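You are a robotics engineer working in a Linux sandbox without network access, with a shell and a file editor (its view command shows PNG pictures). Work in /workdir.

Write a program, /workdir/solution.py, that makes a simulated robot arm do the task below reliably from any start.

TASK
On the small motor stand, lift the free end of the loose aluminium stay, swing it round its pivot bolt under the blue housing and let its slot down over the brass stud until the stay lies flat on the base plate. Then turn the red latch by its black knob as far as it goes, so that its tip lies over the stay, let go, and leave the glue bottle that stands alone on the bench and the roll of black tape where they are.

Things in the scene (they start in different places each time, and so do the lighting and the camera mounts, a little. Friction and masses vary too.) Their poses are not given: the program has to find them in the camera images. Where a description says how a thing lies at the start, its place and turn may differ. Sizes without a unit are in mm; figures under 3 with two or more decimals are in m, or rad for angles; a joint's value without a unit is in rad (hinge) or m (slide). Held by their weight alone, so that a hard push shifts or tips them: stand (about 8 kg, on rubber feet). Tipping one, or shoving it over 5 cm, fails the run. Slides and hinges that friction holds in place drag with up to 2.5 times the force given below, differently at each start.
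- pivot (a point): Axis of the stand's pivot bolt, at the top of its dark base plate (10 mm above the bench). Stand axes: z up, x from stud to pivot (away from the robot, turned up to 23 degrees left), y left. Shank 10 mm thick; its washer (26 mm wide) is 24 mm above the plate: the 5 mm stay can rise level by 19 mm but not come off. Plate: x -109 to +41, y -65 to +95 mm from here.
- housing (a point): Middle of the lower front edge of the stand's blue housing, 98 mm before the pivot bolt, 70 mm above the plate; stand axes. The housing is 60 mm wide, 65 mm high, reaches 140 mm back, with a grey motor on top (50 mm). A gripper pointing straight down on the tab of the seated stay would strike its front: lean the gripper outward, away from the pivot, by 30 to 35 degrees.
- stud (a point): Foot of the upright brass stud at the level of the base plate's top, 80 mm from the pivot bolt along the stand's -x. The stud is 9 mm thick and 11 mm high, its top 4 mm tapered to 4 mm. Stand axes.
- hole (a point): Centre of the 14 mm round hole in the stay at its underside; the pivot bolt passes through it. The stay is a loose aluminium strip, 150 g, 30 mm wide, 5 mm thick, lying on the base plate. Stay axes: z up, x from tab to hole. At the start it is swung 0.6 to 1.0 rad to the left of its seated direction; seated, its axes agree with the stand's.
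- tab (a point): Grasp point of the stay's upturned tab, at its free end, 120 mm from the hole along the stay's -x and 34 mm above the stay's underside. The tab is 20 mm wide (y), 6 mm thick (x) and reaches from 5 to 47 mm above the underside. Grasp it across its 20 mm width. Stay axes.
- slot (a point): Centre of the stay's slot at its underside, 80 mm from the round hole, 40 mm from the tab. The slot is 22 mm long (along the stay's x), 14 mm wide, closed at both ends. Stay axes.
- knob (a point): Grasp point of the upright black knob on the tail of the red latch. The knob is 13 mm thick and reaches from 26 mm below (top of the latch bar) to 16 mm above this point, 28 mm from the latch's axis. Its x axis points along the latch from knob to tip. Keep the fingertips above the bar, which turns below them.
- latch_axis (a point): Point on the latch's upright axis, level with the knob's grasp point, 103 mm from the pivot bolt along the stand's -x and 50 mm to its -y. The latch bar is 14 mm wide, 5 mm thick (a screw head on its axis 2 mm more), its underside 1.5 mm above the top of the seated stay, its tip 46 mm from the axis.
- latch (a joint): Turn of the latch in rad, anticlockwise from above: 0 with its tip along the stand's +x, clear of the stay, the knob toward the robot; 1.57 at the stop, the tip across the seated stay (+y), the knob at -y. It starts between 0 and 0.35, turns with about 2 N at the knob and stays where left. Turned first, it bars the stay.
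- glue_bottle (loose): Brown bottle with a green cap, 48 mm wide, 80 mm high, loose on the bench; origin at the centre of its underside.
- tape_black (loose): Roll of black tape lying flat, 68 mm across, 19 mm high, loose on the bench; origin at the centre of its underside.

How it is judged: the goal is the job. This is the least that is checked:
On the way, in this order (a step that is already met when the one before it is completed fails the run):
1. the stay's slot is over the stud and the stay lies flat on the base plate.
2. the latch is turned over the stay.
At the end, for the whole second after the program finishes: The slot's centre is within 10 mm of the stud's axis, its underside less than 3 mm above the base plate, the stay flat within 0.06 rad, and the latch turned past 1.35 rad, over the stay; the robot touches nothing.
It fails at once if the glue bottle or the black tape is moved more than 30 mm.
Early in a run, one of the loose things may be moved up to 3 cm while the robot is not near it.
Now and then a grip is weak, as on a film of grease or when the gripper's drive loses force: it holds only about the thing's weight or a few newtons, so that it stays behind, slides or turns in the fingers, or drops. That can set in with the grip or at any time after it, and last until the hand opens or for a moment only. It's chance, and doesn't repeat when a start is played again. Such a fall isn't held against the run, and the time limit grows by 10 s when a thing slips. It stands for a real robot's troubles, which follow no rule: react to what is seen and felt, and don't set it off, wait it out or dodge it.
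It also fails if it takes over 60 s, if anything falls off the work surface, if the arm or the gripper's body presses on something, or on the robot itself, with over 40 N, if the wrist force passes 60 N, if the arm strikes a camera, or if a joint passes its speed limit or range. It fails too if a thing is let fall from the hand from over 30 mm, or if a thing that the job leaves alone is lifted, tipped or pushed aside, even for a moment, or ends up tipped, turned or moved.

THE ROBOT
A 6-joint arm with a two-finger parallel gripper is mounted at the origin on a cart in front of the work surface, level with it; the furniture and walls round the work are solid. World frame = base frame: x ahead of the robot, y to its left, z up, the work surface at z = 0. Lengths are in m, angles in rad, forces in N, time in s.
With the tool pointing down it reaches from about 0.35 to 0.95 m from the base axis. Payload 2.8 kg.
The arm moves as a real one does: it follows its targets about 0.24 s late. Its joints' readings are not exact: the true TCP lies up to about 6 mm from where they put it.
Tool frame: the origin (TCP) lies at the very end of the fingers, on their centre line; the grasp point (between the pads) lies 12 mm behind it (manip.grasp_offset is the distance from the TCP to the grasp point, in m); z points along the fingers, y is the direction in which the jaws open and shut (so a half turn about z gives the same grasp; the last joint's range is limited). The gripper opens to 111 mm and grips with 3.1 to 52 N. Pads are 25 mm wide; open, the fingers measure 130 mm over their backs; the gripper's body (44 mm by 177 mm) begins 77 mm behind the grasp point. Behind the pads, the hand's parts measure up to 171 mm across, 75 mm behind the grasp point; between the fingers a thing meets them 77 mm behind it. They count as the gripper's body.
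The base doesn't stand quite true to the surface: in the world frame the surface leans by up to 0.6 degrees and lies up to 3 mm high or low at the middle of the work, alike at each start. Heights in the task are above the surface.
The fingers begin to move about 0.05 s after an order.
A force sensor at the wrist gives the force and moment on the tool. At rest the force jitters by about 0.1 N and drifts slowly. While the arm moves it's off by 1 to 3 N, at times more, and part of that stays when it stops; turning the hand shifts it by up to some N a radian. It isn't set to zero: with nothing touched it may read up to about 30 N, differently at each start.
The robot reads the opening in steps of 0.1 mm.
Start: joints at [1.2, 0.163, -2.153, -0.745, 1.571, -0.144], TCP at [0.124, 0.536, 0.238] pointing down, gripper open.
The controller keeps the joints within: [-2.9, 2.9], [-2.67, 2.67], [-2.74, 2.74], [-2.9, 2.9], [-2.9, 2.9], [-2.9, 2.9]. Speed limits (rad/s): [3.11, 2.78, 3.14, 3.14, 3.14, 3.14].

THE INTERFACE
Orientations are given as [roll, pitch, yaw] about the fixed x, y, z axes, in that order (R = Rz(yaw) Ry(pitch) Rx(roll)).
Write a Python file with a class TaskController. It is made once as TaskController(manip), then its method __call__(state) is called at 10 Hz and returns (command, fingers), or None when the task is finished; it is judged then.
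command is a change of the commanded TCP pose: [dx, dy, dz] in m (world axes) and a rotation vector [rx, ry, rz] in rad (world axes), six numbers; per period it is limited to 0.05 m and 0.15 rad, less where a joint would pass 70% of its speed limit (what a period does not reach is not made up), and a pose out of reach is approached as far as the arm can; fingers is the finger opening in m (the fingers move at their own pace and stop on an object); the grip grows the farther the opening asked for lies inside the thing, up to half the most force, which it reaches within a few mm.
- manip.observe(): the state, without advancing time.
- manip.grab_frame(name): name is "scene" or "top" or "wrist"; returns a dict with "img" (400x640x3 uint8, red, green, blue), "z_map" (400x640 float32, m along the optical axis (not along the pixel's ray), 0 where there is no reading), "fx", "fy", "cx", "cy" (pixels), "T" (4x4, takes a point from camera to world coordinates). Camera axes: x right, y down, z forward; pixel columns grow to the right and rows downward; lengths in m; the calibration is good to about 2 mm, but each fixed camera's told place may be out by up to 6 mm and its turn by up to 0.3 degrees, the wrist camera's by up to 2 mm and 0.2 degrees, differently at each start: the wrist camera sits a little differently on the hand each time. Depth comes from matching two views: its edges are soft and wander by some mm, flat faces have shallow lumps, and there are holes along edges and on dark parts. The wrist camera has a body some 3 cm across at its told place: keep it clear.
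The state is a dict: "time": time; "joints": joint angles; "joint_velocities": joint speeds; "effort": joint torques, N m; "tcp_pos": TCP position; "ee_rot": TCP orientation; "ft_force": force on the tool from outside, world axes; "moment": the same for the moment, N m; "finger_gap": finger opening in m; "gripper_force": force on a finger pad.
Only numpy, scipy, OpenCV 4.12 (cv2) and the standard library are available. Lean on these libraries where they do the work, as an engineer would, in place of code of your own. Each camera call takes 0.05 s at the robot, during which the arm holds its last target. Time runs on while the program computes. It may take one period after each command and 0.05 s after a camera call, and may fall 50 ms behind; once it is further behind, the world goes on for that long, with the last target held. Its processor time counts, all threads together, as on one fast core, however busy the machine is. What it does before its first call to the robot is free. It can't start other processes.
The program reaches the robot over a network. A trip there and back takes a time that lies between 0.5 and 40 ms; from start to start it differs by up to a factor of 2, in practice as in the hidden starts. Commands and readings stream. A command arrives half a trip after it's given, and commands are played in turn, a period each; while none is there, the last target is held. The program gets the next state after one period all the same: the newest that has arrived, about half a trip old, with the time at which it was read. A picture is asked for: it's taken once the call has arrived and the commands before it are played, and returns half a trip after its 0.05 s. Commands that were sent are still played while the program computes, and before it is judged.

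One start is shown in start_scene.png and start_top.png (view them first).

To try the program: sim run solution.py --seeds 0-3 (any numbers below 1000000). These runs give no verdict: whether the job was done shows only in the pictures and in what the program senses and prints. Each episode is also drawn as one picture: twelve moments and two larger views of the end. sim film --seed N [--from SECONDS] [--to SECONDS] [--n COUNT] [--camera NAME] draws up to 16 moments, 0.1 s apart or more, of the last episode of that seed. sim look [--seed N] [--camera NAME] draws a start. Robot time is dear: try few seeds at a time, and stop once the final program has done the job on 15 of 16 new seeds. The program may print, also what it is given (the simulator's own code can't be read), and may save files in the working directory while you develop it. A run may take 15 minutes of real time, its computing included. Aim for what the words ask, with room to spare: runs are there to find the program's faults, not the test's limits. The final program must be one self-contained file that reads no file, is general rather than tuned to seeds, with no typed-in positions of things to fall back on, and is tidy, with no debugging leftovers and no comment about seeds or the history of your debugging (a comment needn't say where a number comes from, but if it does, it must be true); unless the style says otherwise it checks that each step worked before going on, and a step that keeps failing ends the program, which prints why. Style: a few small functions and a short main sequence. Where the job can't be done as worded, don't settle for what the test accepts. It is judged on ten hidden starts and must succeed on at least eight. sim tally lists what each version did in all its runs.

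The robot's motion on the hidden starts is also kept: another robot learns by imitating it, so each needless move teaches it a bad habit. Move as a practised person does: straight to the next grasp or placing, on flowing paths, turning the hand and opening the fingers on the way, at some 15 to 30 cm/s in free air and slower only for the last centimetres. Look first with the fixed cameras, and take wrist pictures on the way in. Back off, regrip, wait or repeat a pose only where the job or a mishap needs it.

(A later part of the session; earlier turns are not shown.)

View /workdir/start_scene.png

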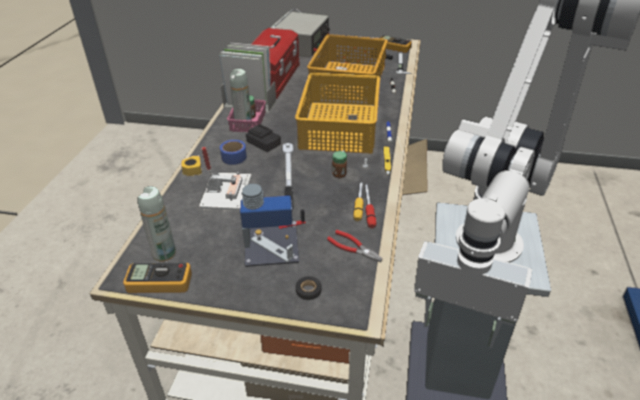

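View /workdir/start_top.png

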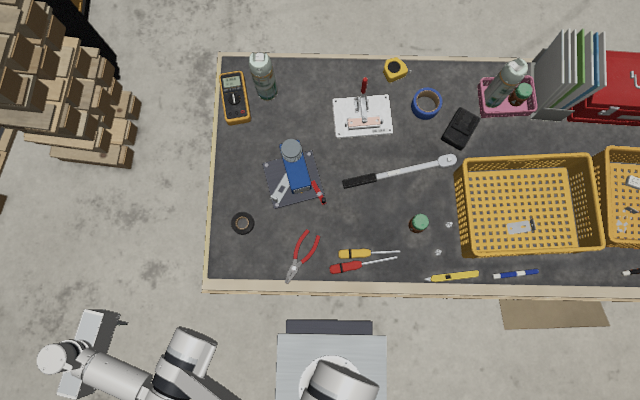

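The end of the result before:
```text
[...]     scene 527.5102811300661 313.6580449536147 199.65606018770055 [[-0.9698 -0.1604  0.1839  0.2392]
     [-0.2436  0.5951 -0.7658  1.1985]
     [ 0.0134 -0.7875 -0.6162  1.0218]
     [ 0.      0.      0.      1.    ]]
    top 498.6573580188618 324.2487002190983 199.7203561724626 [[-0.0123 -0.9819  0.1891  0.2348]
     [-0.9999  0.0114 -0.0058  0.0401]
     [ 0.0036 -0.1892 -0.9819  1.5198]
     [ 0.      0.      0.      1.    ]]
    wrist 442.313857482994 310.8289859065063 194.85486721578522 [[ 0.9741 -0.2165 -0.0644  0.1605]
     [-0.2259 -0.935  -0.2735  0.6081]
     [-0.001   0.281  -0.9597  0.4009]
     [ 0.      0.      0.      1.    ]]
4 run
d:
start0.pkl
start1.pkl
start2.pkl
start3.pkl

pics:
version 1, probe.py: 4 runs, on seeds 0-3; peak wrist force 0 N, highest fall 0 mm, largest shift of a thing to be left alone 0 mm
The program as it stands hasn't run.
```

```bash
cd /workdir; cat > v.py <<'E'
import pickle,numpy as np,cv2
def cloud(f):
    z=f['z_map'];v,u=np.indices(z.shape)
    P=np.stack([(u-f['cx'])/f['fx']*z,(v-f['cy'])/f['fy']*z,z],-1)
    return P@f['T'][:3,:3].T+f['T'][:3,3]
def hmap(f,lo=-.01,hi=.2):
    P=cloud(f);h=cv2.applyColorMap(np.clip((P[...,2]-lo)/(hi-lo)*255,0,255).astype('u1'),cv2.COLORMAP_TURBO);h[f['z_map']==0]=0;return h
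if __name__=='__main__':
    rows=[]
    for k in range(4):
        st,fr=pickle.load(open(f'd/start{k}.pkl','rb'))
        r=[]
        for n,(x,y) in (('top',(230,110)),('scene',(205,165))):
            f=fr[n]
            for im in (f['img'][...,::-1],hmap(f)):
                r.append(cv2.resize(im[y:y+130,x:x+130],None,fx=3,fy=3,interpolation=cv2.INTER_CUBIC))
        rows.append(np.hstack(r))
    cv2.imwrite('a.png',np.vstack(rows))
    cv2.imwrite('b.png',np.vstack([np.hstack([fr[n]['img'][...,::-1],hmap(fr[n])]) for n in fr]))
E
python3 v.py
```

View /workdir/a.png

View /workdir/b.png

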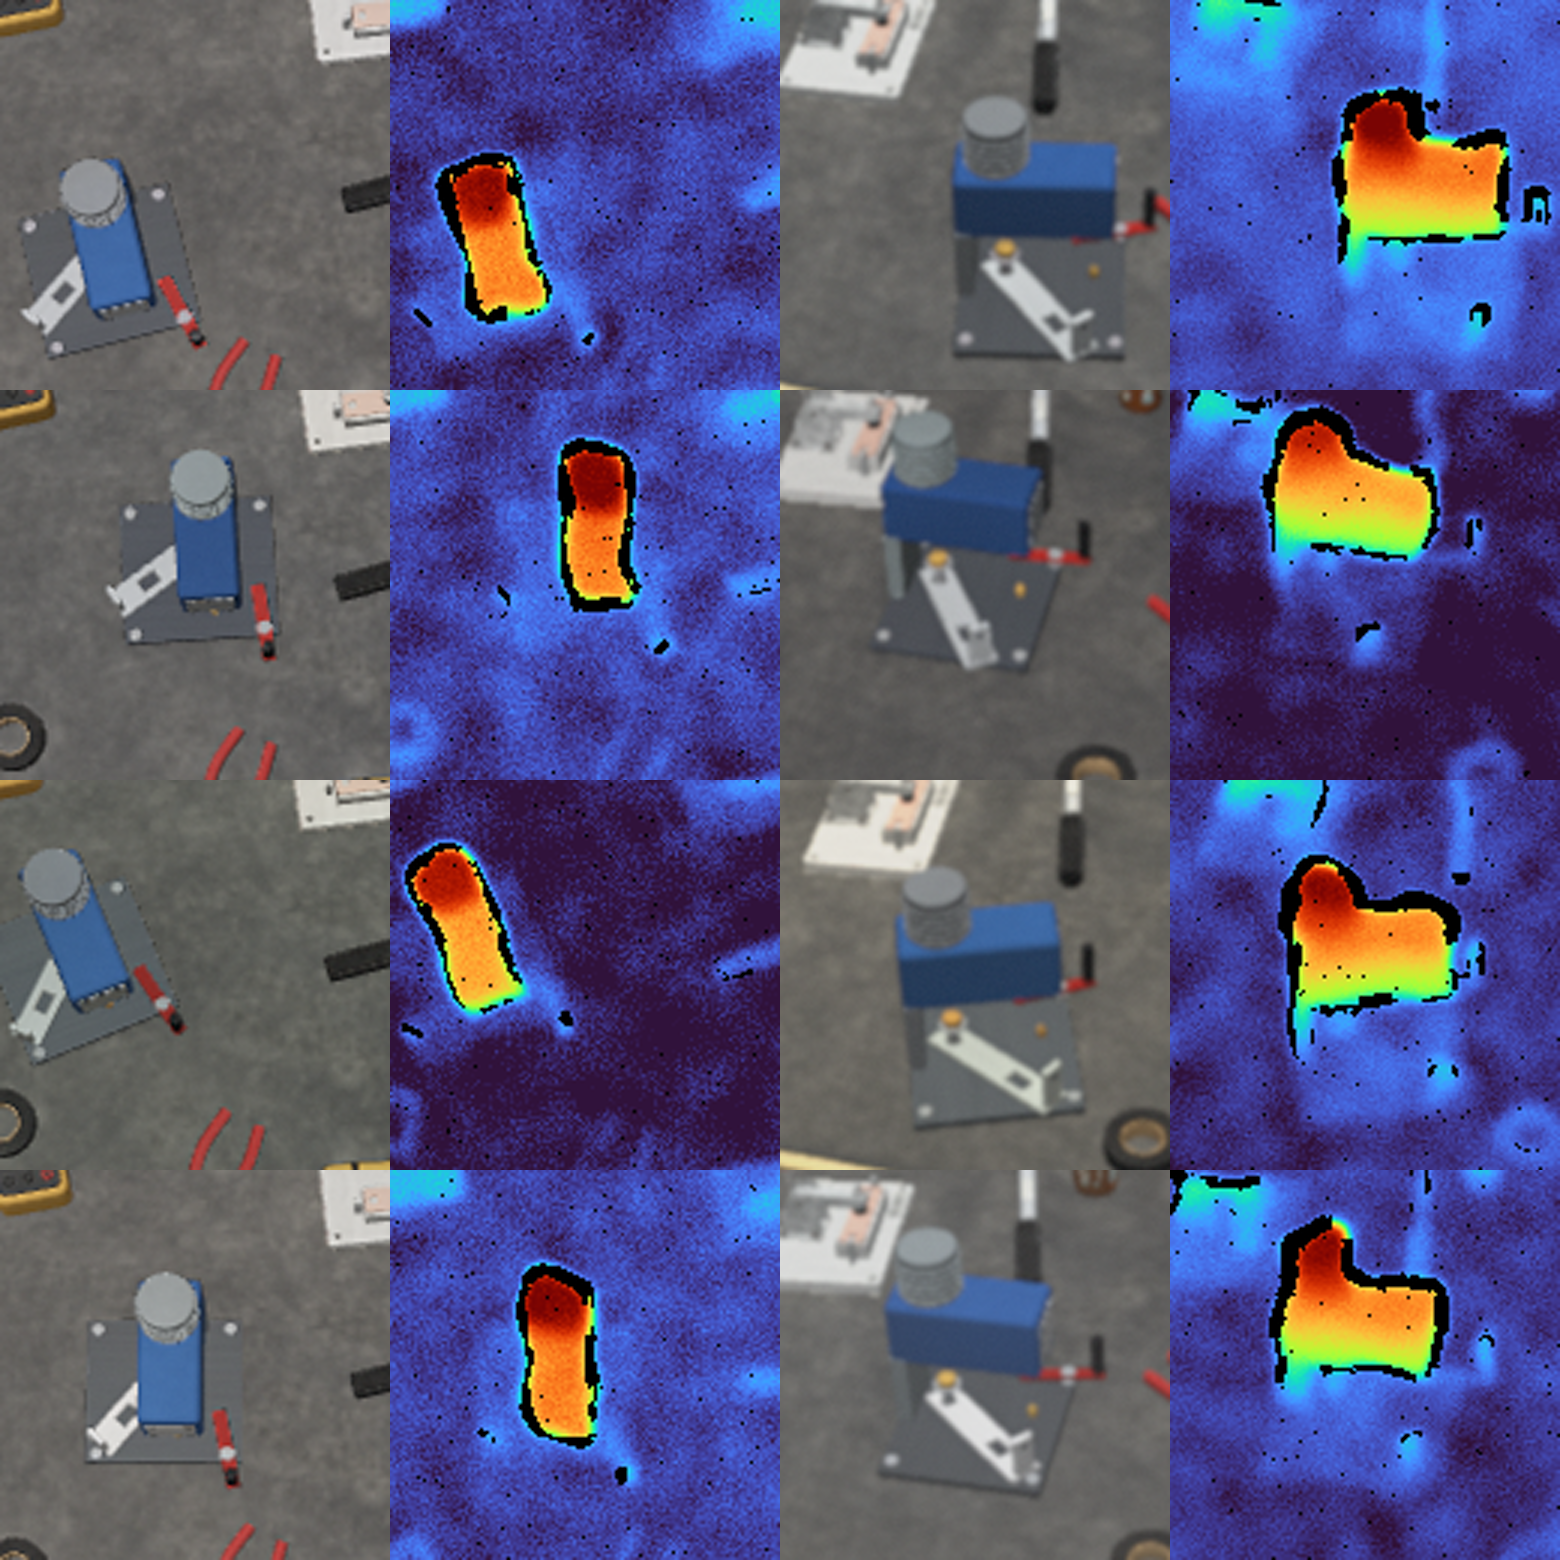

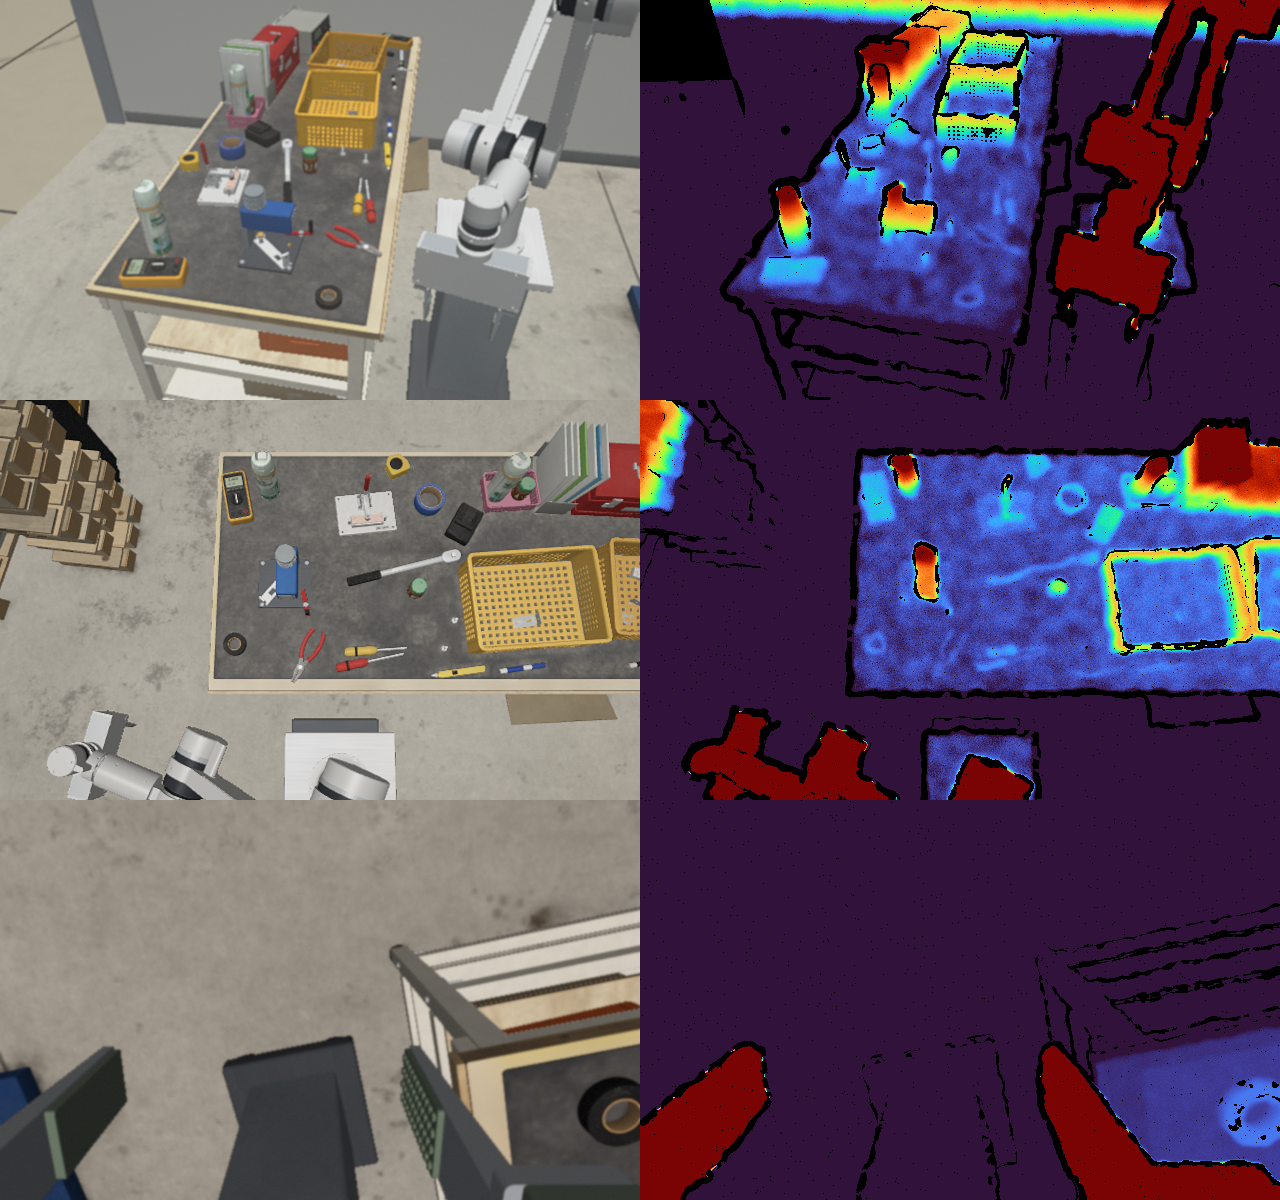

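```bash
cd /workdir; cat > probe2.py <<'E'
import numpy as np, pickle, cv2, os
from scipy.spatial.transform import Rotation as Rot
def cloud(f):
    z=f['z_map'];v,u=np.indices(z.shape)
    P=np.stack([(u-f['cx'])/f['fx']*z,(v-f['cy'])/f['fy']*z,z],-1)
    return P@f['T'][:3,:3].T+f['T'][:3,3]
def rough(f):
    hsv=cv2.cvtColor(f['img'],cv2.COLOR_RGB2HSV);P=cloud(f)
    blue=(abs(hsv[...,0].astype(int)-108)<10)&(hsv[...,1]>110)
    n,l=cv2.connectedComponents(blue.astype('u1'))
    k=np.argmax(np.bincount(l[(abs(P[...,2]-.145)<.02)&blue&(f['z_map']>0)]))
    v,u=np.nonzero(l==k)
    d=np.stack([(u-f['cx'])/f['fx'],(v-f['cy'])/f['fy'],np.ones(len(u))],-1)@f['T'][:3,:3].T
    o=f['T'][:3,3];Q=(o+d*((.145-o[2])/d[:,2:]))[:,:2]
    best=min(np.arange(-.2,.6,.01),key=lambda a:np.ptp(Q@[-np.sin(a),np.cos(a)]))
    ex=np.array([np.cos(best),np.sin(best)]);ey=np.array([-ex[1],ex[0]])
    return ex*((Q@ex).min()+.098)+ey*((Q@ey).min()+(Q@ey).max())/2,best
def hand(yaw,lean): return Rot.from_euler('xyz',[np.pi,-lean,yaw])
class TaskController:
    def __init__(s,m): s.m=m; s.g=s.main(); s.log=[]; s.fr=[]
    def __call__(s,st):
        s.st=st; s.log.append((st,getattr(s,'p',None),getattr(s,'R',None)))
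        return next(s.g,None)
    def go(s,p,R,n,gap,snap=()):
        p0,R0=s.p,s.R; w=(R*R0.inv()).as_rotvec()
        for i in range(1,n+1):
            t=i/n; t=t*t*(3-2*t)
            q=p0+(p-p0)*t; Q=Rot.from_rotvec(w*t)*R0
            c=np.r_[q-s.p,(Q*s.R.inv()).as_rotvec()]; s.p,s.R=q,Q
            if i in snap: s.fr.append((s.st,s.m.grab_frame('wrist'),s.m.observe()))
            yield c,gap
    def main(s):
        s.p=s.st['tcp_pos'].copy(); s.R=Rot.from_euler('xyz',s.st['ee_rot'])
        fx={n:s.m.grab_frame(n) for n in ('top','scene')}
        c,a=rough(fx['top']); print(c,a)
        def at(b,r,z): return np.r_[c-r*np.array([np.cos(b),np.sin(b)]),z]
        b=a-.8
        yield from s.go(at(b,.19,.14),hand(b,.57),26,.05,(20,23,26))
        yield from s.go(s.p,s.R,8,.05,(2,8))
        yield from s.go(at(b,.15,.09),hand(b,.57),10,.05,(5,))
        yield from s.go(s.p,s.R,8,.05,(8,))
        yield from s.go(at(a,.16,.1),hand(a,.57),15,.05)
        yield from s.go(s.p,s.R,8,.05,(8,))
        yield from s.go(at(a+.4,.16,.1),hand(a+.6,.57),15,.03)
        yield from s.go(s.p,s.R,8,.03,(8,))
        k=len([f for f in os.listdir('/workdir/d') if f.startswith('fly')])
        pickle.dump((c,a,fx,s.fr,s.log),open('/workdir/d/fly%d.pkl'%k,'wb'))
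E
sim run probe2.py --seeds 0-2; ls pics
cat > v2.py <<'E'
from v import *
import sys
c,a,fx,fr,log=pickle.load(open(f'd/fly{sys.argv[1]}.pkl','rb'))
ims=[f['img'][...,::-1] for _,f,_ in fr]
cv2.imwrite('a.png',np.vstack([np.hstack(ims[i:i+3]) for i in (0,3,6)]))
cv2.imwrite('b.png',np.vstack([np.hstack([cv2.resize(x,None,fx=1.5,fy=1.5) for x in (ims[i],hmap(fr[i][1],0,.08))]) for i in (4,6,7)]))
E
python3 v2.py 0
```

View /workdir/a.png

View /workdir/b.png

```text
seed 0: ran (11.99 s)
  peaks (forces smoothed over 0.04 s; joint_speed as a share of its limit): {'wrist_N': 0.59, 'joint_speed': 0.38}
  printed:
    [0.62260466 0.15102994] 0.010000000000000175
seed 1: ran (11.86 s)
  peaks (forces smoothed over 0.04 s; joint_speed as a share of its limit): {'wrist_N': 0.48, 'joint_speed': 0.34}
  printed:
    [0.6242888 0.2301201] 0.3800000000000005
seed 2: ran (12.02 s)
  peaks (forces smoothed over 0.04 s; joint_speed as a share of its limit): {'wrist_N': 0.64, 'joint_speed': 0.34}
  printed:
    [0.65461259 0.10528633] 0.030000000000000193
seed 0 drawn, picture: /workdir/pics/film_7_0.png
seed 1 drawn, picture: /workdir/pics/film_7_1.png
seed 2 drawn, picture: /workdir/pics/film_7_2.png
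3 run
film_7_0.png
film_7_1.png
film_7_2.png
```

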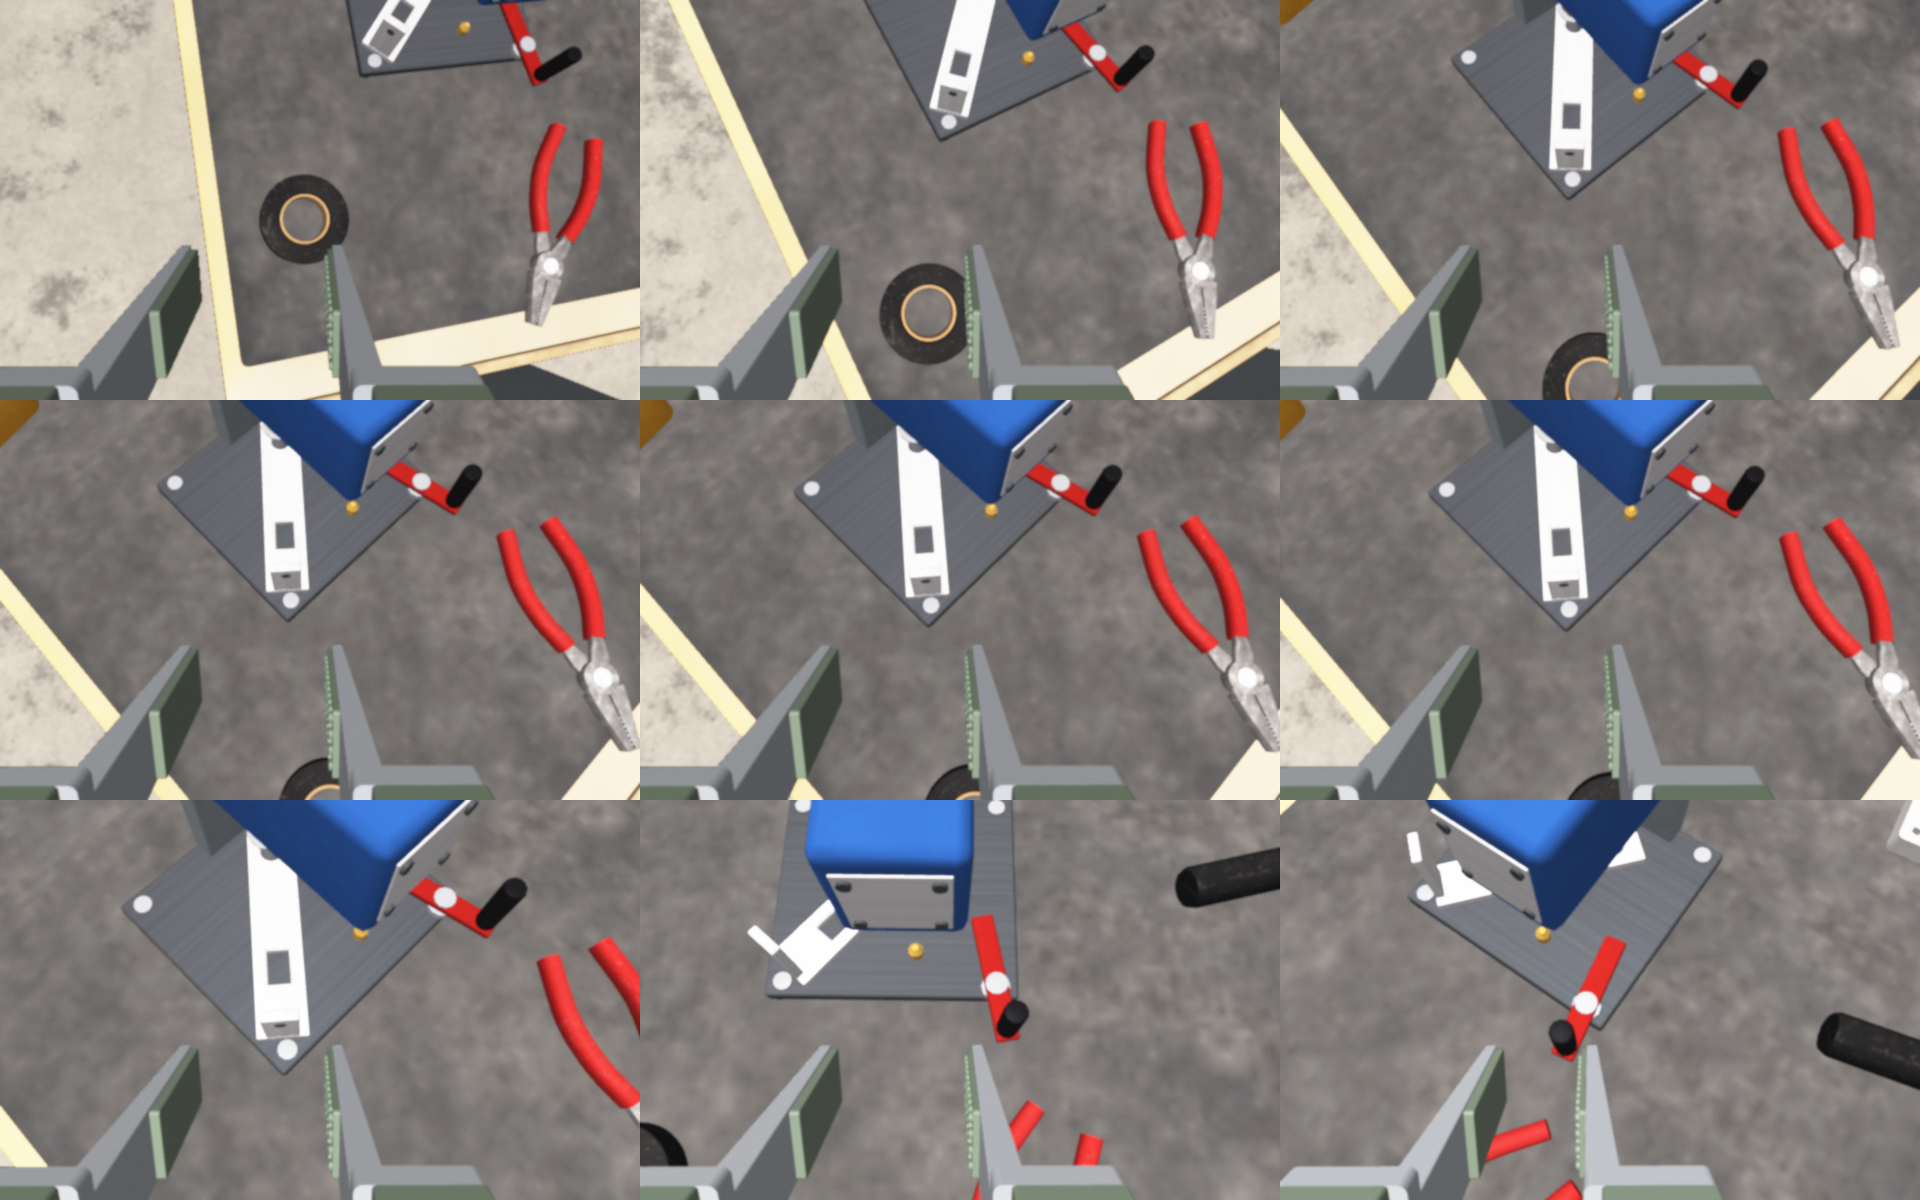

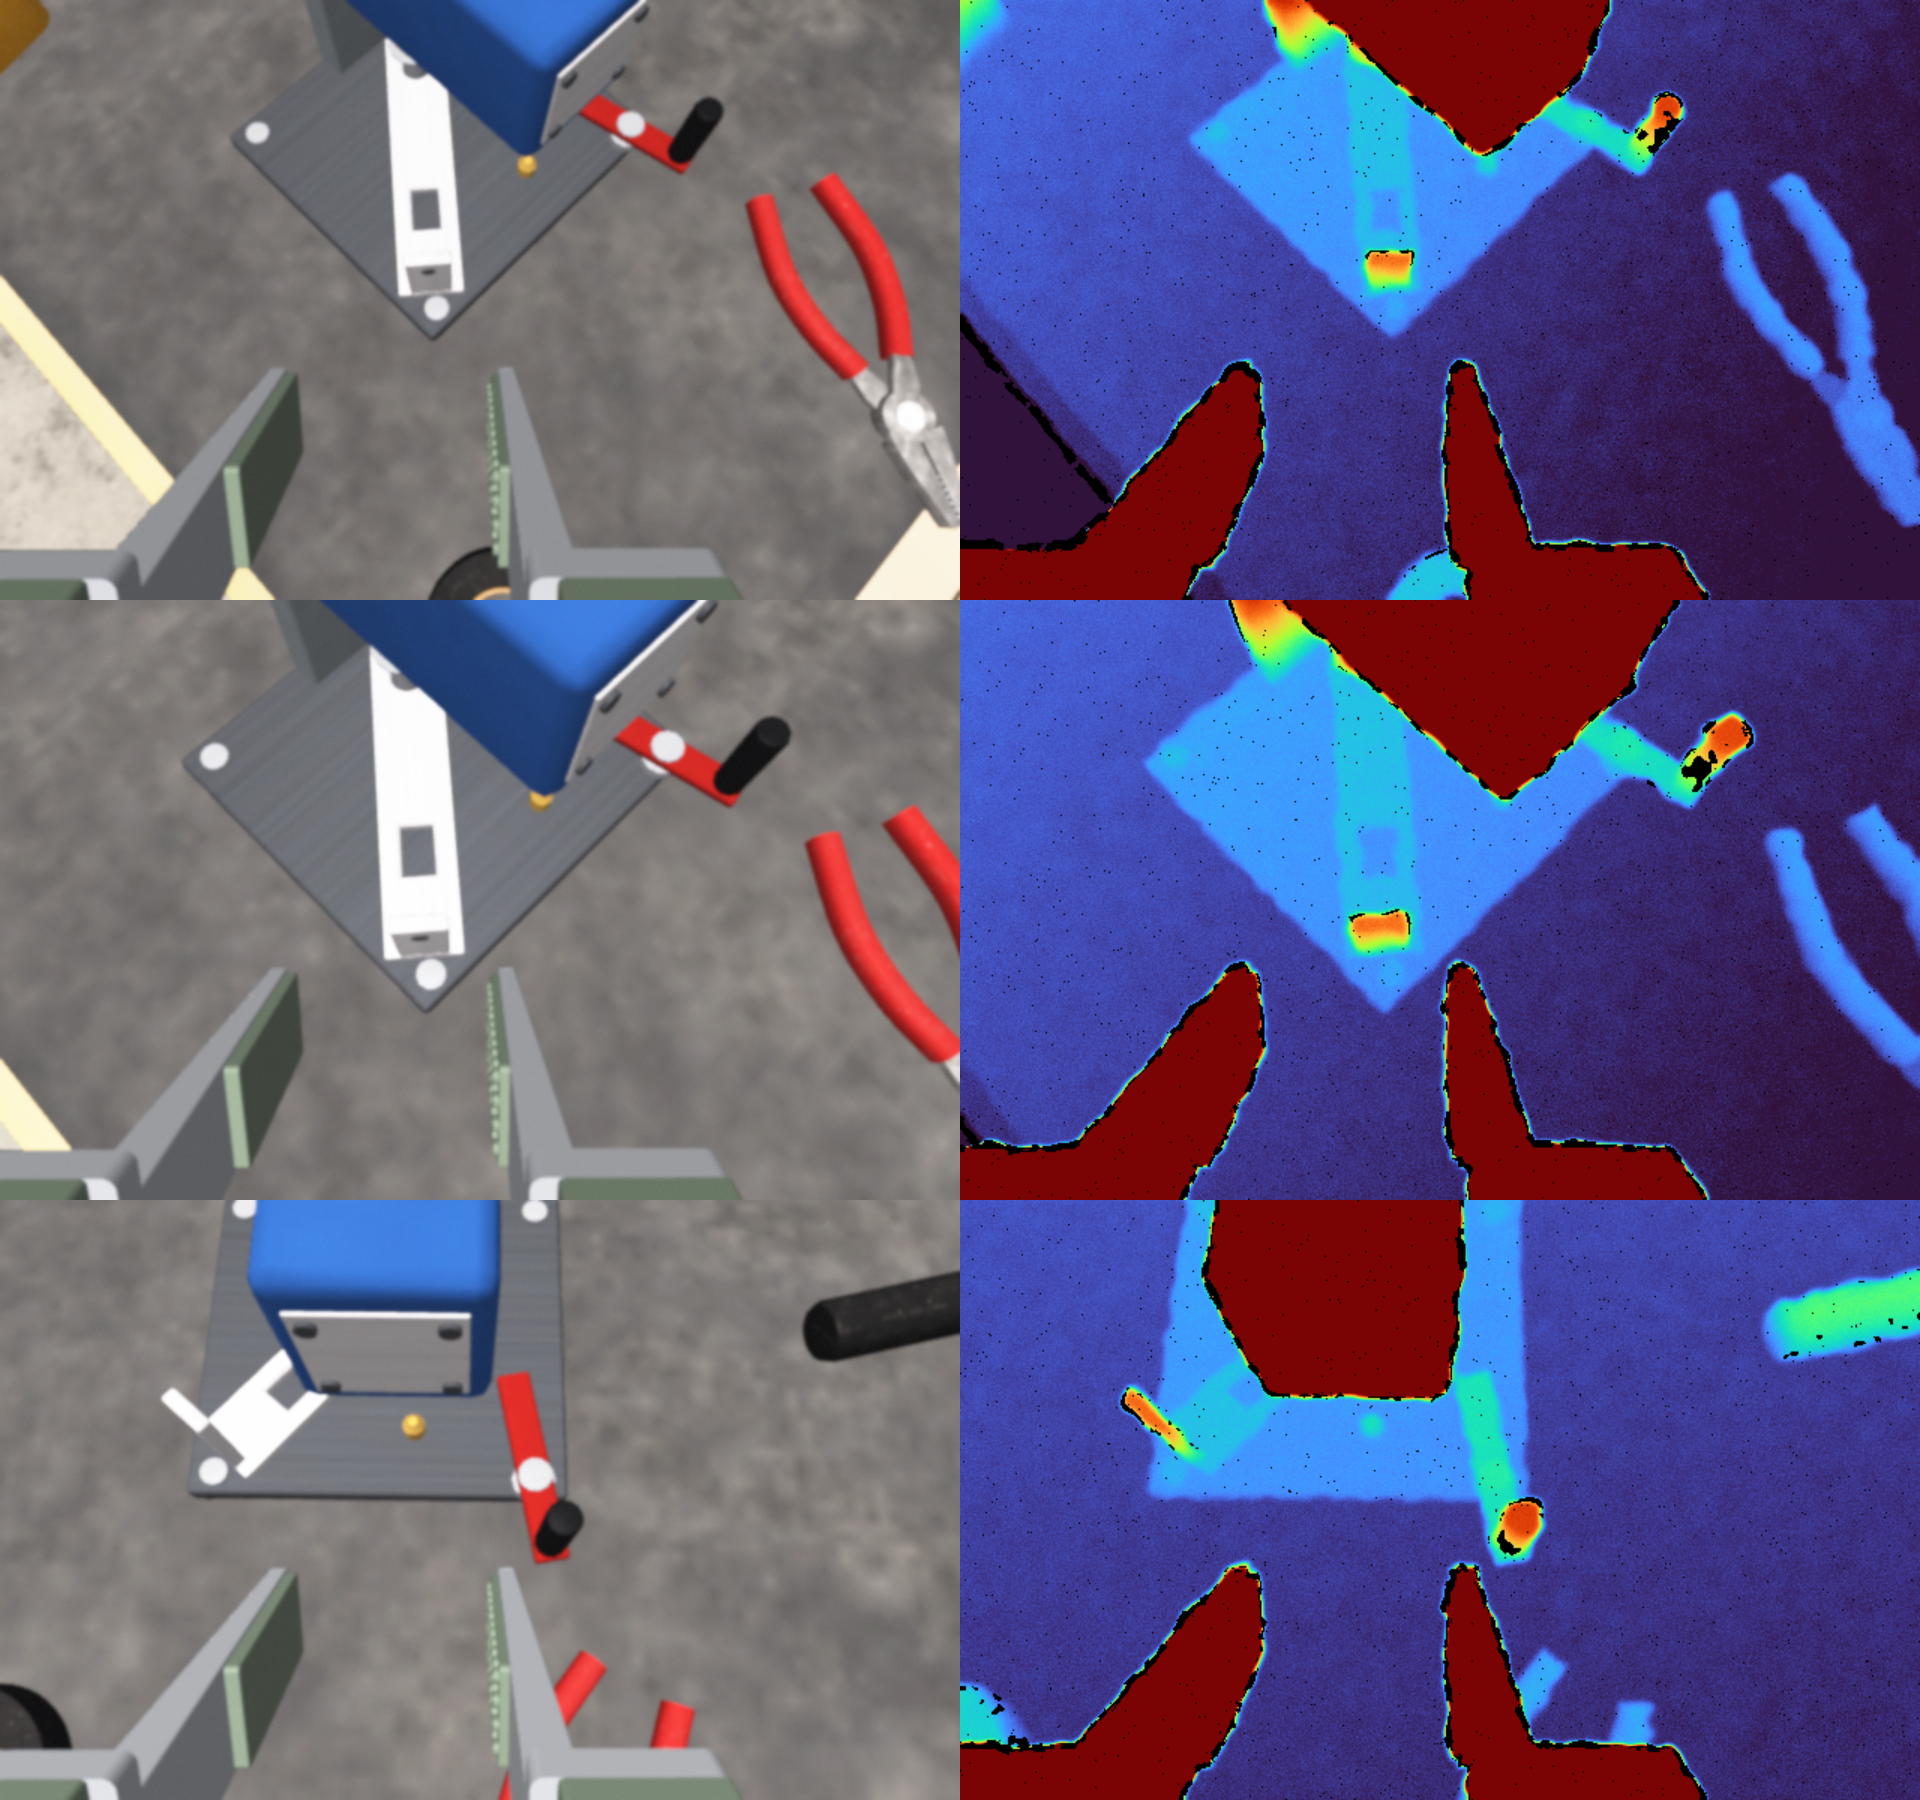

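```bash
cd /workdir; cat > an.py <<'E'
from v import *
from scipy.spatial.transform import Rotation as Rot
np.set_printoptions(precision=1,suppress=True,linewidth=200)
def ray(f,uv,z):
    d=f['T'][:3,:3]@np.array([(uv[0]-f['cx'])/f['fx'],(uv[1]-f['cy'])/f['fy'],1]);o=f['T'][:3,3]
    return o+d*(z-o[2])/d[2]
for k in range(3):
    c,a,fx,fr,log=pickle.load(open(f'd/fly{k}.pkl','rb'))
    print('---',c,a)
    R=Rot.from_euler('z',a).as_matrix();o=np.r_[c,.01]
    for st,f,st2 in fr:
        L=(cloud(f)-o)@R*1000
        hsv=cv2.cvtColor(f['img'],cv2.COLOR_RGB2HSV)
        m=(L[...,0]>-100)&(L[...,0]<30)&(L[...,1]>-55)&(L[...,1]<85)&(abs(L[...,2])<8)&(hsv[...,2]<140)&(hsv[...,1]<60)
        Q=L[m];w=np.ones(len(Q),bool)
        for _ in range(5):
            A=np.c_[Q[:,0]+80,Q[:,1],np.ones(len(Q))];co=np.linalg.lstsq(A[w],Q[w,2],rcond=None)[0];w=abs(A@co-Q[:,2])<1
        print('t %.2f %.2f tilt'%(st['time'],st2['time']),co[:2]*1000,'z %.1f'%co[2],'plateV',np.median(hsv[...,2][m]),end=' | ')
        for nm,mask in (('W',(hsv[...,2]>170)&(hsv[...,1]<50)),('G',(abs(hsv[...,0].astype(int)-21)<8)&(hsv[...,1]>90)&(hsv[...,2]>90))):
            n,l,s,ce=cv2.connectedComponentsWithStats(mask.astype('u1'))
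            for i in range(1,n):
                if 40<s[i,4]<700 and .7<s[i,2]/s[i,3]<1.4 and s[i,4]>.6*s[i,2]*s[i,3]:
                    p=L[int(ce[i,1]+.5),int(ce[i,0]+.5)]
                    if abs(p[:2]).max()<130:
                        h=2 if nm=='W' and p[2]<7 else 13.5 if nm=='W' else 5
                        z=co@[p[0]+80,p[1],1]
                        q=(ray(f,ce[i],.01+(z+h)/1000)-o)@R*1000
                        print(nm,q[:2],'%.1f'%(p[2]-z),end=' ')
        print()
for st,p,Rr in log[1:62]:
    print('%.2f'%st['time'],p*1000,(st['tcp_pos']-p)*1000,(Rot.from_euler('xyz',st['ee_rot'])*Rr.inv()).as_rotvec()*1000,st['ft_force'],st['finger_gap'])
E
python3 an.py; for s in 10 11 12 13 14 15 16 17 18 19 20 21; do sim look --seed $s --camera top; done
```

```text
--- [0.6 0.2] 0.010000000000000175
t 2.04 2.12 tilt [20.4  8.6] z 3.9 plateV 102.0 | W [-100.7  -44.9] 12.1 W [-95.2  88. ] 2.6 G [-76.9   5.2] 8.3 
t 2.42 2.49 tilt [17.9  8. ] z 4.2 plateV 108.0 | W [-99.5 -44. ] 13.3 W [-98.1  92. ] 2.3 G [-75.7   6. ] 8.4 
t 2.79 2.87 tilt [19.   4.1] z 4.5 plateV 110.0 | W [29.  90.2] 3.1 W [-98.8 -43.3] 14.0 W [-96.7  91.6] 3.6 G [-75.    6.6] 8.7 
t 3.07 3.15 tilt [19.6  3.8] z 4.5 plateV 111.0 | W [-98.5 -43.3] 14.3 W [29.4 90.1] 3.7 W [-96.1  91.5] 3.2 G [-74.8   6.7] 8.2 
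t 3.75 3.83 tilt [18.4  4.8] z 4.5 plateV 112.0 | W [-98.4 -43.3] 12.8 W [29.5 90.1] 3.4 W [-96.1  91.6] 3.1 G [-74.7   6.7] 9.4 
t 4.33 4.42 tilt [18.6  6. ] z 4.5 plateV 115.0 | W [-98.5 -43.4] 13.2 W [29.5 89.9] 3.6 W [-96.1  91.4] 2.7 G [-74.8   6.7] 9.0 
t 5.72 5.80 tilt [20.3  4.1] z 4.5 plateV 122.0 | W [-98.7 -43.6] 14.7 W [29.  88.9] 3.0 W [-95.6  90.4] 4.0 G [-75.9   7.9] 9.9 
t 8.10 8.18 tilt [12.7  5.7] z 5.4 plateV 126.0 | W [26.5 81.6] 3.1 W [ 25.8 -49.4] 2.3 W [-97.6  82.7] 3.9 W [-99.3 -45.5] 14.2 G [-75.2   3.7] 9.6 
t 10.48 10.57 tilt [ 5.4 -1. ] z 4.9 plateV 130.0 | W [ 27.4 -54.1] 2.2 W [-93.8  86. ] 1.7 W [-98.5 -48.8] 12.5 G [-74.7   1.7] 8.9 
--- [0.6 0.2] 0.3800000000000005
t 2.02 2.09 tilt [21.3 -1.1] z 1.9 plateV 119.0 | W [-91.4 -55.7] 15.0 W [-86.4  77.5] 2.9 G [-67.7  -5.5] 8.8 
t 2.39 2.47 tilt [19.  -0.6] z 2.5 plateV 123.0 | W [-90.  -55.2] 14.2 W [-84.9  78.1] 3.4 G [-66.3  -5.1] 9.6 
t 2.77 2.83 tilt [19.2 -0.6] z 2.7 plateV 131.0 | W [38.8 80.1] 2.3 W [-89.1 -54.9] 13.0 W [-84.2  78.5] 3.5 G [-65.3  -4.9] 10.3 
t 3.03 3.10 tilt [21.9 -3.5] z 2.9 plateV 132.0 | W [-88.8 -54.7] 14.0 W [39.1 79.9] 2.1 W [-83.9  78.5] 3.0 G [-65.1  -4.8] 9.1 
t 3.70 3.77 tilt [22.9 -4.3] z 2.9 plateV 132.0 | W [-88.7 -54.7] 13.9 W [39.1 79.7] 3.3 W [-83.8  78.6] 4.5 G [-64.9  -4.8] 9.2 
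t 4.27 4.33 tilt [21.8 -4.2] z 2.9 plateV 133.0 | W [-88.7 -54.8] 13.2 W [39.2 79.6] 2.8 W [-83.8  78.6] 4.1 G [-65.   -4.8] 9.1 
t 5.63 5.70 tilt [20.5 -4. ] z 3.1 plateV 129.0 | W [-89.2 -54.7] 13.0 W [38.6 78.9] 3.4 W [-57.7  94.3] 5.6 W [-86.5  80.1] 5.2 G [-65.4  -4.7] 8.4 
t 8.00 8.07 tilt [279.3   3. ] z 2.5 plateV 113.0 | W [-89.3 -55.9] 17.2 G [-67.5  -6.2] 7.4 
t 10.38 10.44 tilt [236.3  15.8] z 1.6 plateV 113.0 | W [ 24.4 -64.6] -23.5 W [-105.9    3. ] -3.3 W [-89.7 -57.4] 19.8 G [-67.5  -8. ] 7.8 
--- [0.7 0.1] 0.030000000000000193
t 2.04 2.12 tilt [14.4  2.1] z 4.7 plateV 111.0 | W [-59.7 108.1] 7.4 W [-103.4  -50.8] 13.0 W [-98.3  81.8] 2.1 G [-79.6  -0.7] 7.6 
t 2.42 2.51 tilt [19.9  1.5] z 4.8 plateV 111.0 | W [-101.9  -49.1] 12.5 W [-100.7   87.1] 4.8 G [-78.2   1.1] 8.5 
t 2.81 2.89 tilt [20.1  1.5] z 4.9 plateV 131.0 | W [26.3 86.2] 2.2 W [-100.7  -48.4] 13.2 W [-99.2  87.1] 3.1 G [-77.3   2. ] 10.1 
t 3.09 3.17 tilt [21.5 -0.9] z 4.8 plateV 132.0 | W [-100.6  -47.9] 14.0 W [26.6 86.4] 3.1 W [-96.2  85.1] 1.8 G [-77.    2.5] 6.9 
t 3.77 3.86 tilt [21.1 -2.2] z 4.9 plateV 132.0 | W [-100.6  -47.7] 13.3 W [26.7 86.5] 3.2 W [-98.6  87.2] 2.8 G [-77.1   2.6] 8.9 
t 4.36 4.44 tilt [21.3 -2.5] z 4.9 plateV 132.0 | W [-100.4  -47.7] 13.1 W [26.8 86.4] 1.8 W [-98.5  87. ] 3.6 G [-76.9   2.7] 9.3 
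t 5.74 5.82 tilt [20.5 -1. ] z 4.8 plateV 133.0 | W [-100.6  -47.8] 13.3 W [26.4 85.7] 3.3 W [-96.4  85.2] 2.1 G [-77.7   3.8] 9.2 
t 8.12 8.20 tilt [15.9 -0.6] z 5.5 plateV 138.0 | W [24.9 77.7] 3.0 W [ 23.8 -52.7] 2.3 W [-99.6  78.6] 2.7 W [-100.8  -49.5] 12.5 W [-127.4   89.4] -11.1 G [-76.9  -0.5] 9.0 
t 10.50 10.58 tilt [13.1  1.7] z 5.4 plateV 134.0 | W [ 85.1 -56.6] -11.5 W [ 25.4 -57.3] 1.7 W [-98.1  73.7] 2.8 W [ -10.2 -103.5] -11.1 W [-99.7 -52.9] 13.3 W [-74.7 -82.2] -10.7 W [ -67.7 -124.2] -11.4 W [-127.2  -90. ] -9.8 G [-76.5  -2.4] 9.1 
0.24 [125.2 534.2 237.4] [-1.7  1.3  0.4] [-0.8  2.9  8.8] [ -0.4  -3.6 -14.6] 0.110445
0.34 [130.2 530.5 236.2] [-6.6  5.   1.6] [-3.3 11.2 34.5] [ -0.5  -3.6 -14.6] 0.101454
0.44 [138.1 524.5 234.2] [-14.3  11.    3.7] [-6.4 23.3 68.9] [ -0.8  -3.5 -14.6] 0.089577
0.54 [148.7 516.5 231.6] [-21.3  16.4   4.9] [ -9.8  33.6 104.7] [ -0.3  -3.8 -14.3] 0.077367
0.64 [161.7 506.7 228.4] [-27.4  20.9   6.3] [-13.4  44.4 138.1] [ -1.1  -2.9 -14.6] 0.065046
0.74 [176.9 495.2 224.6] [-33.   25.5   8.3] [-15.5  54.1 169.4] [ -0.7  -4.  -14.8] 0.053502
0.84 [193.9 482.3 220.4] [-38.4  29.9  10. ] [-18.   63.4 198.8] [ -0.5  -3.7 -14.4] 0.050394
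0.94 [212.6 468.2 215.7] [-43.3  34.   11.3] [-20.6  71.7 225.2] [ -1.3  -3.8 -13.9] 0.050061
1.04 [232.6 453.1 210.8] [-47.6  37.5  13. ] [-22.   78.4 248.1] [ -1.1  -4.1 -14.1] 0.050061
1.14 [253.8 437.2 205.6] [-50.9  40.9  16.4] [-20.   81.6 267.5] [ -1.2  -4.5 -13.5] 0.04995
1.24 [275.7 420.6 200.1] [-53.5  43.7  19.2] [-18.4  83.7 283.2] [ -0.7  -3.8 -14.3] 0.04995
1.34 [298.1 403.7 194.6] [-55.6  45.6  19.8] [-19.7  87.  295. ] [ -0.7  -4.8 -15.8] 0.04995
1.44 [320.9 386.5 188.9] [-57.  47.  20.] [-21.2  89.8 303.1] [ -1.1  -3.8 -15.6] 0.04995
1.54 [343.6 369.4 183.3] [-57.7  47.7  20.1] [-22.1  91.3 307.4] [ -1.2  -3.4 -15.9] 0.04995
1.64 [366.  352.4 177.7] [-57.7  47.9  20.2] [-22.6  91.5 308.1] [ -0.5  -4.4 -14.9] 0.04995
1.74 [388.  335.9 172.3] [-57.1  47.5  20. ] [-22.8  90.7 305. ] [ -1.6  -5.1 -14.9] 0.04995
1.84 [409.1 319.9 167.1] [-55.8  46.5  19.7] [-22.7  88.9 298.2] [ -0.1  -4.2 -15. ] 0.04995
1.94 [429.1 304.8 162.1] [-54.5  44.3  18.4] [-23.3  87.5 287.7] [ -2.8  -4.  -14.8] 0.04995
2.04 [447.8 290.7 157.5] [-54.4  39.9  15.4] [-26.1  89.  273.5] [ -1.8  -5.1 -14.6] 0.04995
2.23 [464.9 277.8 153.2] [-37.6  26.   10. ] [-19.3  62.6 184.3] [ -1.4  -3.6 -15.5] 0.04995
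2.33 [480.  266.4 149.5] [-40.1  27.3  10.6] [-20.1  65.6 194.3] [ -1.8  -3.6 -15. ] 0.04995
2.42 [493.1 256.5 146.2] [-39.2  27.2  11.6] [-18.4  61.8 190.1] [ -2.6  -3.  -14.2] 0.04995
2.61 [503.7 248.5 143.6] [-26.   16.9   7.8] [-12.8  41.  122.1] [ -1.6  -3.8 -15. ] 0.04995
2.71 [511.6 242.6 141.6] [-25.1  16.    7.5] [-12.   38.6 116.4] [ -2.   -3.5 -15.1] 0.04995
2.81 [516.5 238.8 140.4] [-20.9  13.7   8. ] [-8.2 28.4 97.1] [ -2.5  -4.  -15.6] 0.04995
2.99 [518.2 237.6 140. ] [-8.4  6.   6.1] [-1.1  6.  40.7] [ -1.2  -4.3 -14.6] 0.04995
3.09 [518.2 237.6 140. ] [-4.6  3.3  3.4] [-1.2  3.1 21.8] [ -1.6  -3.7 -14.8] 0.04995
3.27 [518.2 237.6 140. ] [-1.2  1.2  1.5] [-0.9 -0.3  5.6] [ -1.7  -3.9 -14.9] 0.04995
3.38 [518.2 237.6 140. ] [-0.5  0.8  1.3] [-0.8 -1.1  2.6] [ -1.6  -3.9 -14.3] 0.04995
3.48 [518.2 237.6 140. ] [-0.2  0.7  1.1] [-0.8 -1.4  1.2] [ -1.6  -3.9 -14.5] 0.04995
3.58 [518.2 237.6 140. ] [-0.   0.6  0.9] [-0.9 -1.3  0.6] [ -1.5  -3.9 -14.4] 0.04995
3.67 [518.2 237.6 140. ] [0.1 0.5 0.8] [-1.  -1.2  0.2] [ -1.6  -4.1 -14.3] 0.04995
3.77 [518.2 237.6 140. ] [0.1 0.5 0.7] [-1.  -1.1  0.1] [ -1.7  -3.9 -14.3] 0.04995
3.96 [518.2 237.6 140. ] [0.1 0.4 0.7] [-1.1 -1.  -0.1] [ -1.7  -4.  -14.3] 0.04995
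4.06 [519.  236.8 138.6] [-0.7  1.2  2. ] [-1.1 -1.  -0.1] [ -1.5  -4.  -14.2] 0.04995
4.16 [521.2 234.7 134.8] [-2.8  3.1  5.5] [-1.4 -0.5 -0.4] [ -2.1  -3.9 -14. ] 0.04995
4.26 [524.4 231.5 129.2] [-5.8  5.2  9. ] [-3.   2.4 -2.1] [ -1.2  -3.7 -14.1] 0.04995
4.36 [528.3 227.8 122.4] [-8.   7.4 13.2] [-3.9  2.1 -1.5] [ -2.1  -3.7 -14.5] 0.04995
4.54 [532.6 223.6 115. ] [-7.2  6.4 12. ] [-5.6  0.9 -1.8] [ -2.3  -4.  -14.3] 0.04995
4.64 [536.8 219.5 107.6] [-9.1  8.5 15.1] [-4.2  1.3 -1.1] [ -1.8  -3.9 -14.3] 0.04995
4.74 [540.7 215.7 100.8] [-9.4  9.8 18. ] [-2.2 -1.5 -0.5] [ -1.4  -3.7 -14.2] 0.04995
4.84 [543.9 212.6  95.2] [-8.9  9.5 17.3] [-1.6 -1.6 -0.4] [ -1.7  -3.  -14.6] 0.04995
4.94 [546.1 210.5  91.4] [-7.6  7.8 13.8] [-2.1 -0.  -0.6] [ -1.8  -4.1 -14.9] 0.04995
5.04 [546.9 209.7  90. ] [-5.4  5.3  8.8] [-2.4  1.  -0.7] [ -2.6  -3.9 -15.1] 0.04995
5.14 [546.9 209.7  90. ] [-2.9  2.8  4.3] [-2.4  1.2 -0.8] [ -2.1  -4.3 -14.9] 0.04995
5.24 [546.9 209.7  90. ] [-1.4  1.4  2. ] [-2.   0.7 -0.7] [ -2.1  -3.8 -14.8] 0.04995
5.34 [546.9 209.7  90. ] [-0.5  0.9  1.5] [-1.4 -0.6 -0.4] [ -2.1  -3.8 -14.6] 0.04995
5.44 [546.9 209.7  90. ] [0.  0.8 1.6] [-0.9 -1.7 -0.1] [ -2.3  -3.5 -14.3] 0.04995
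5.54 [546.9 209.7  90. ] [0.2 0.7 1.5] [-0.7 -2.   0. ] [ -2.5  -3.6 -14.4] 0.04995
5.64 [546.9 209.7  90. ] [0.2 0.6 1.2] [-0.8 -1.7  0. ] [ -2.2  -3.5 -14.4] 0.04995
5.74 [546.9 209.7  90. ] [0.2 0.5 0.9] [-1.  -1.4  0. ] [ -2.   -3.8 -14.3] 0.04995
5.92 [546.9 209.7  90. ] [0.2 0.5 0.7] [-1.1 -1.1 -0.1] [ -2.2  -3.7 -14.2] 0.04995
6.02 [546.3 208.3  90.1] [0.8 1.8 0.6] [ -1.1  -1.1 -10.2] [ -2.2  -3.7 -14.3] 0.04995
6.12 [544.4 204.4  90.5] [3.1 5.8 0.7] [ -0.5  -2.3 -36.4] [ -2.2  -3.6 -14.6] 0.04995
6.22 [541.5 198.3  91. ] [ 7.8 11.8  2.2] [  2.2  -7.4 -70.4] [ -1.   -3.5 -14.4] 0.04995
6.32 [537.8 190.5  91.8] [10.9 17.1  2.3] [   3.5   -9.  -105.5] [ -1.4  -3.7 -14.7] 0.04995
6.42 [533.4 181.4  92.6] [12.9 21.5  1.7] [   3.9   -8.1 -137.3] [ -1.9  -3.4 -15. ] 0.04995
6.52 [528.5 171.3  93.5] [14.7 25.1  1. ] [   4.4   -7.3 -163.6] [ -1.5  -4.1 -14.8] 0.04995
6.62 [523.4 160.5  94.5] [16.  27.7  0.1] [   4.9   -6.  -183.4] [ -2.   -4.6 -15.5] 0.04995
6.72 [518.2 149.6  95.5] [16.8 29.3 -0.7] [   5.2   -4.5 -196.2] [ -0.7  -3.  -16.1] 0.04995
6.82 [513.1 138.9  96.5] [17.  29.7 -1.4] [   5.1   -3.  -201.6] [ -0.3  -3.3 -14.1] 0.04995
picture: /workdir/pics/look_1.png
picture: /workdir/pics/look_2.png
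picture: /workdir/pics/look_3.png
picture: /workdir/pics/look_4.png
picture: /workdir/pics/look_5.png
picture: /workdir/pics/look_6.png
picture: /workdir/pics/look_7.png
picture: /workdir/pics/look_8.png
picture: /workdir/pics/look_9.png
picture: /workdir/pics/look_10.png
picture: /workdir/pics/look_11.png
picture: /workdir/pics/look_12.png
```

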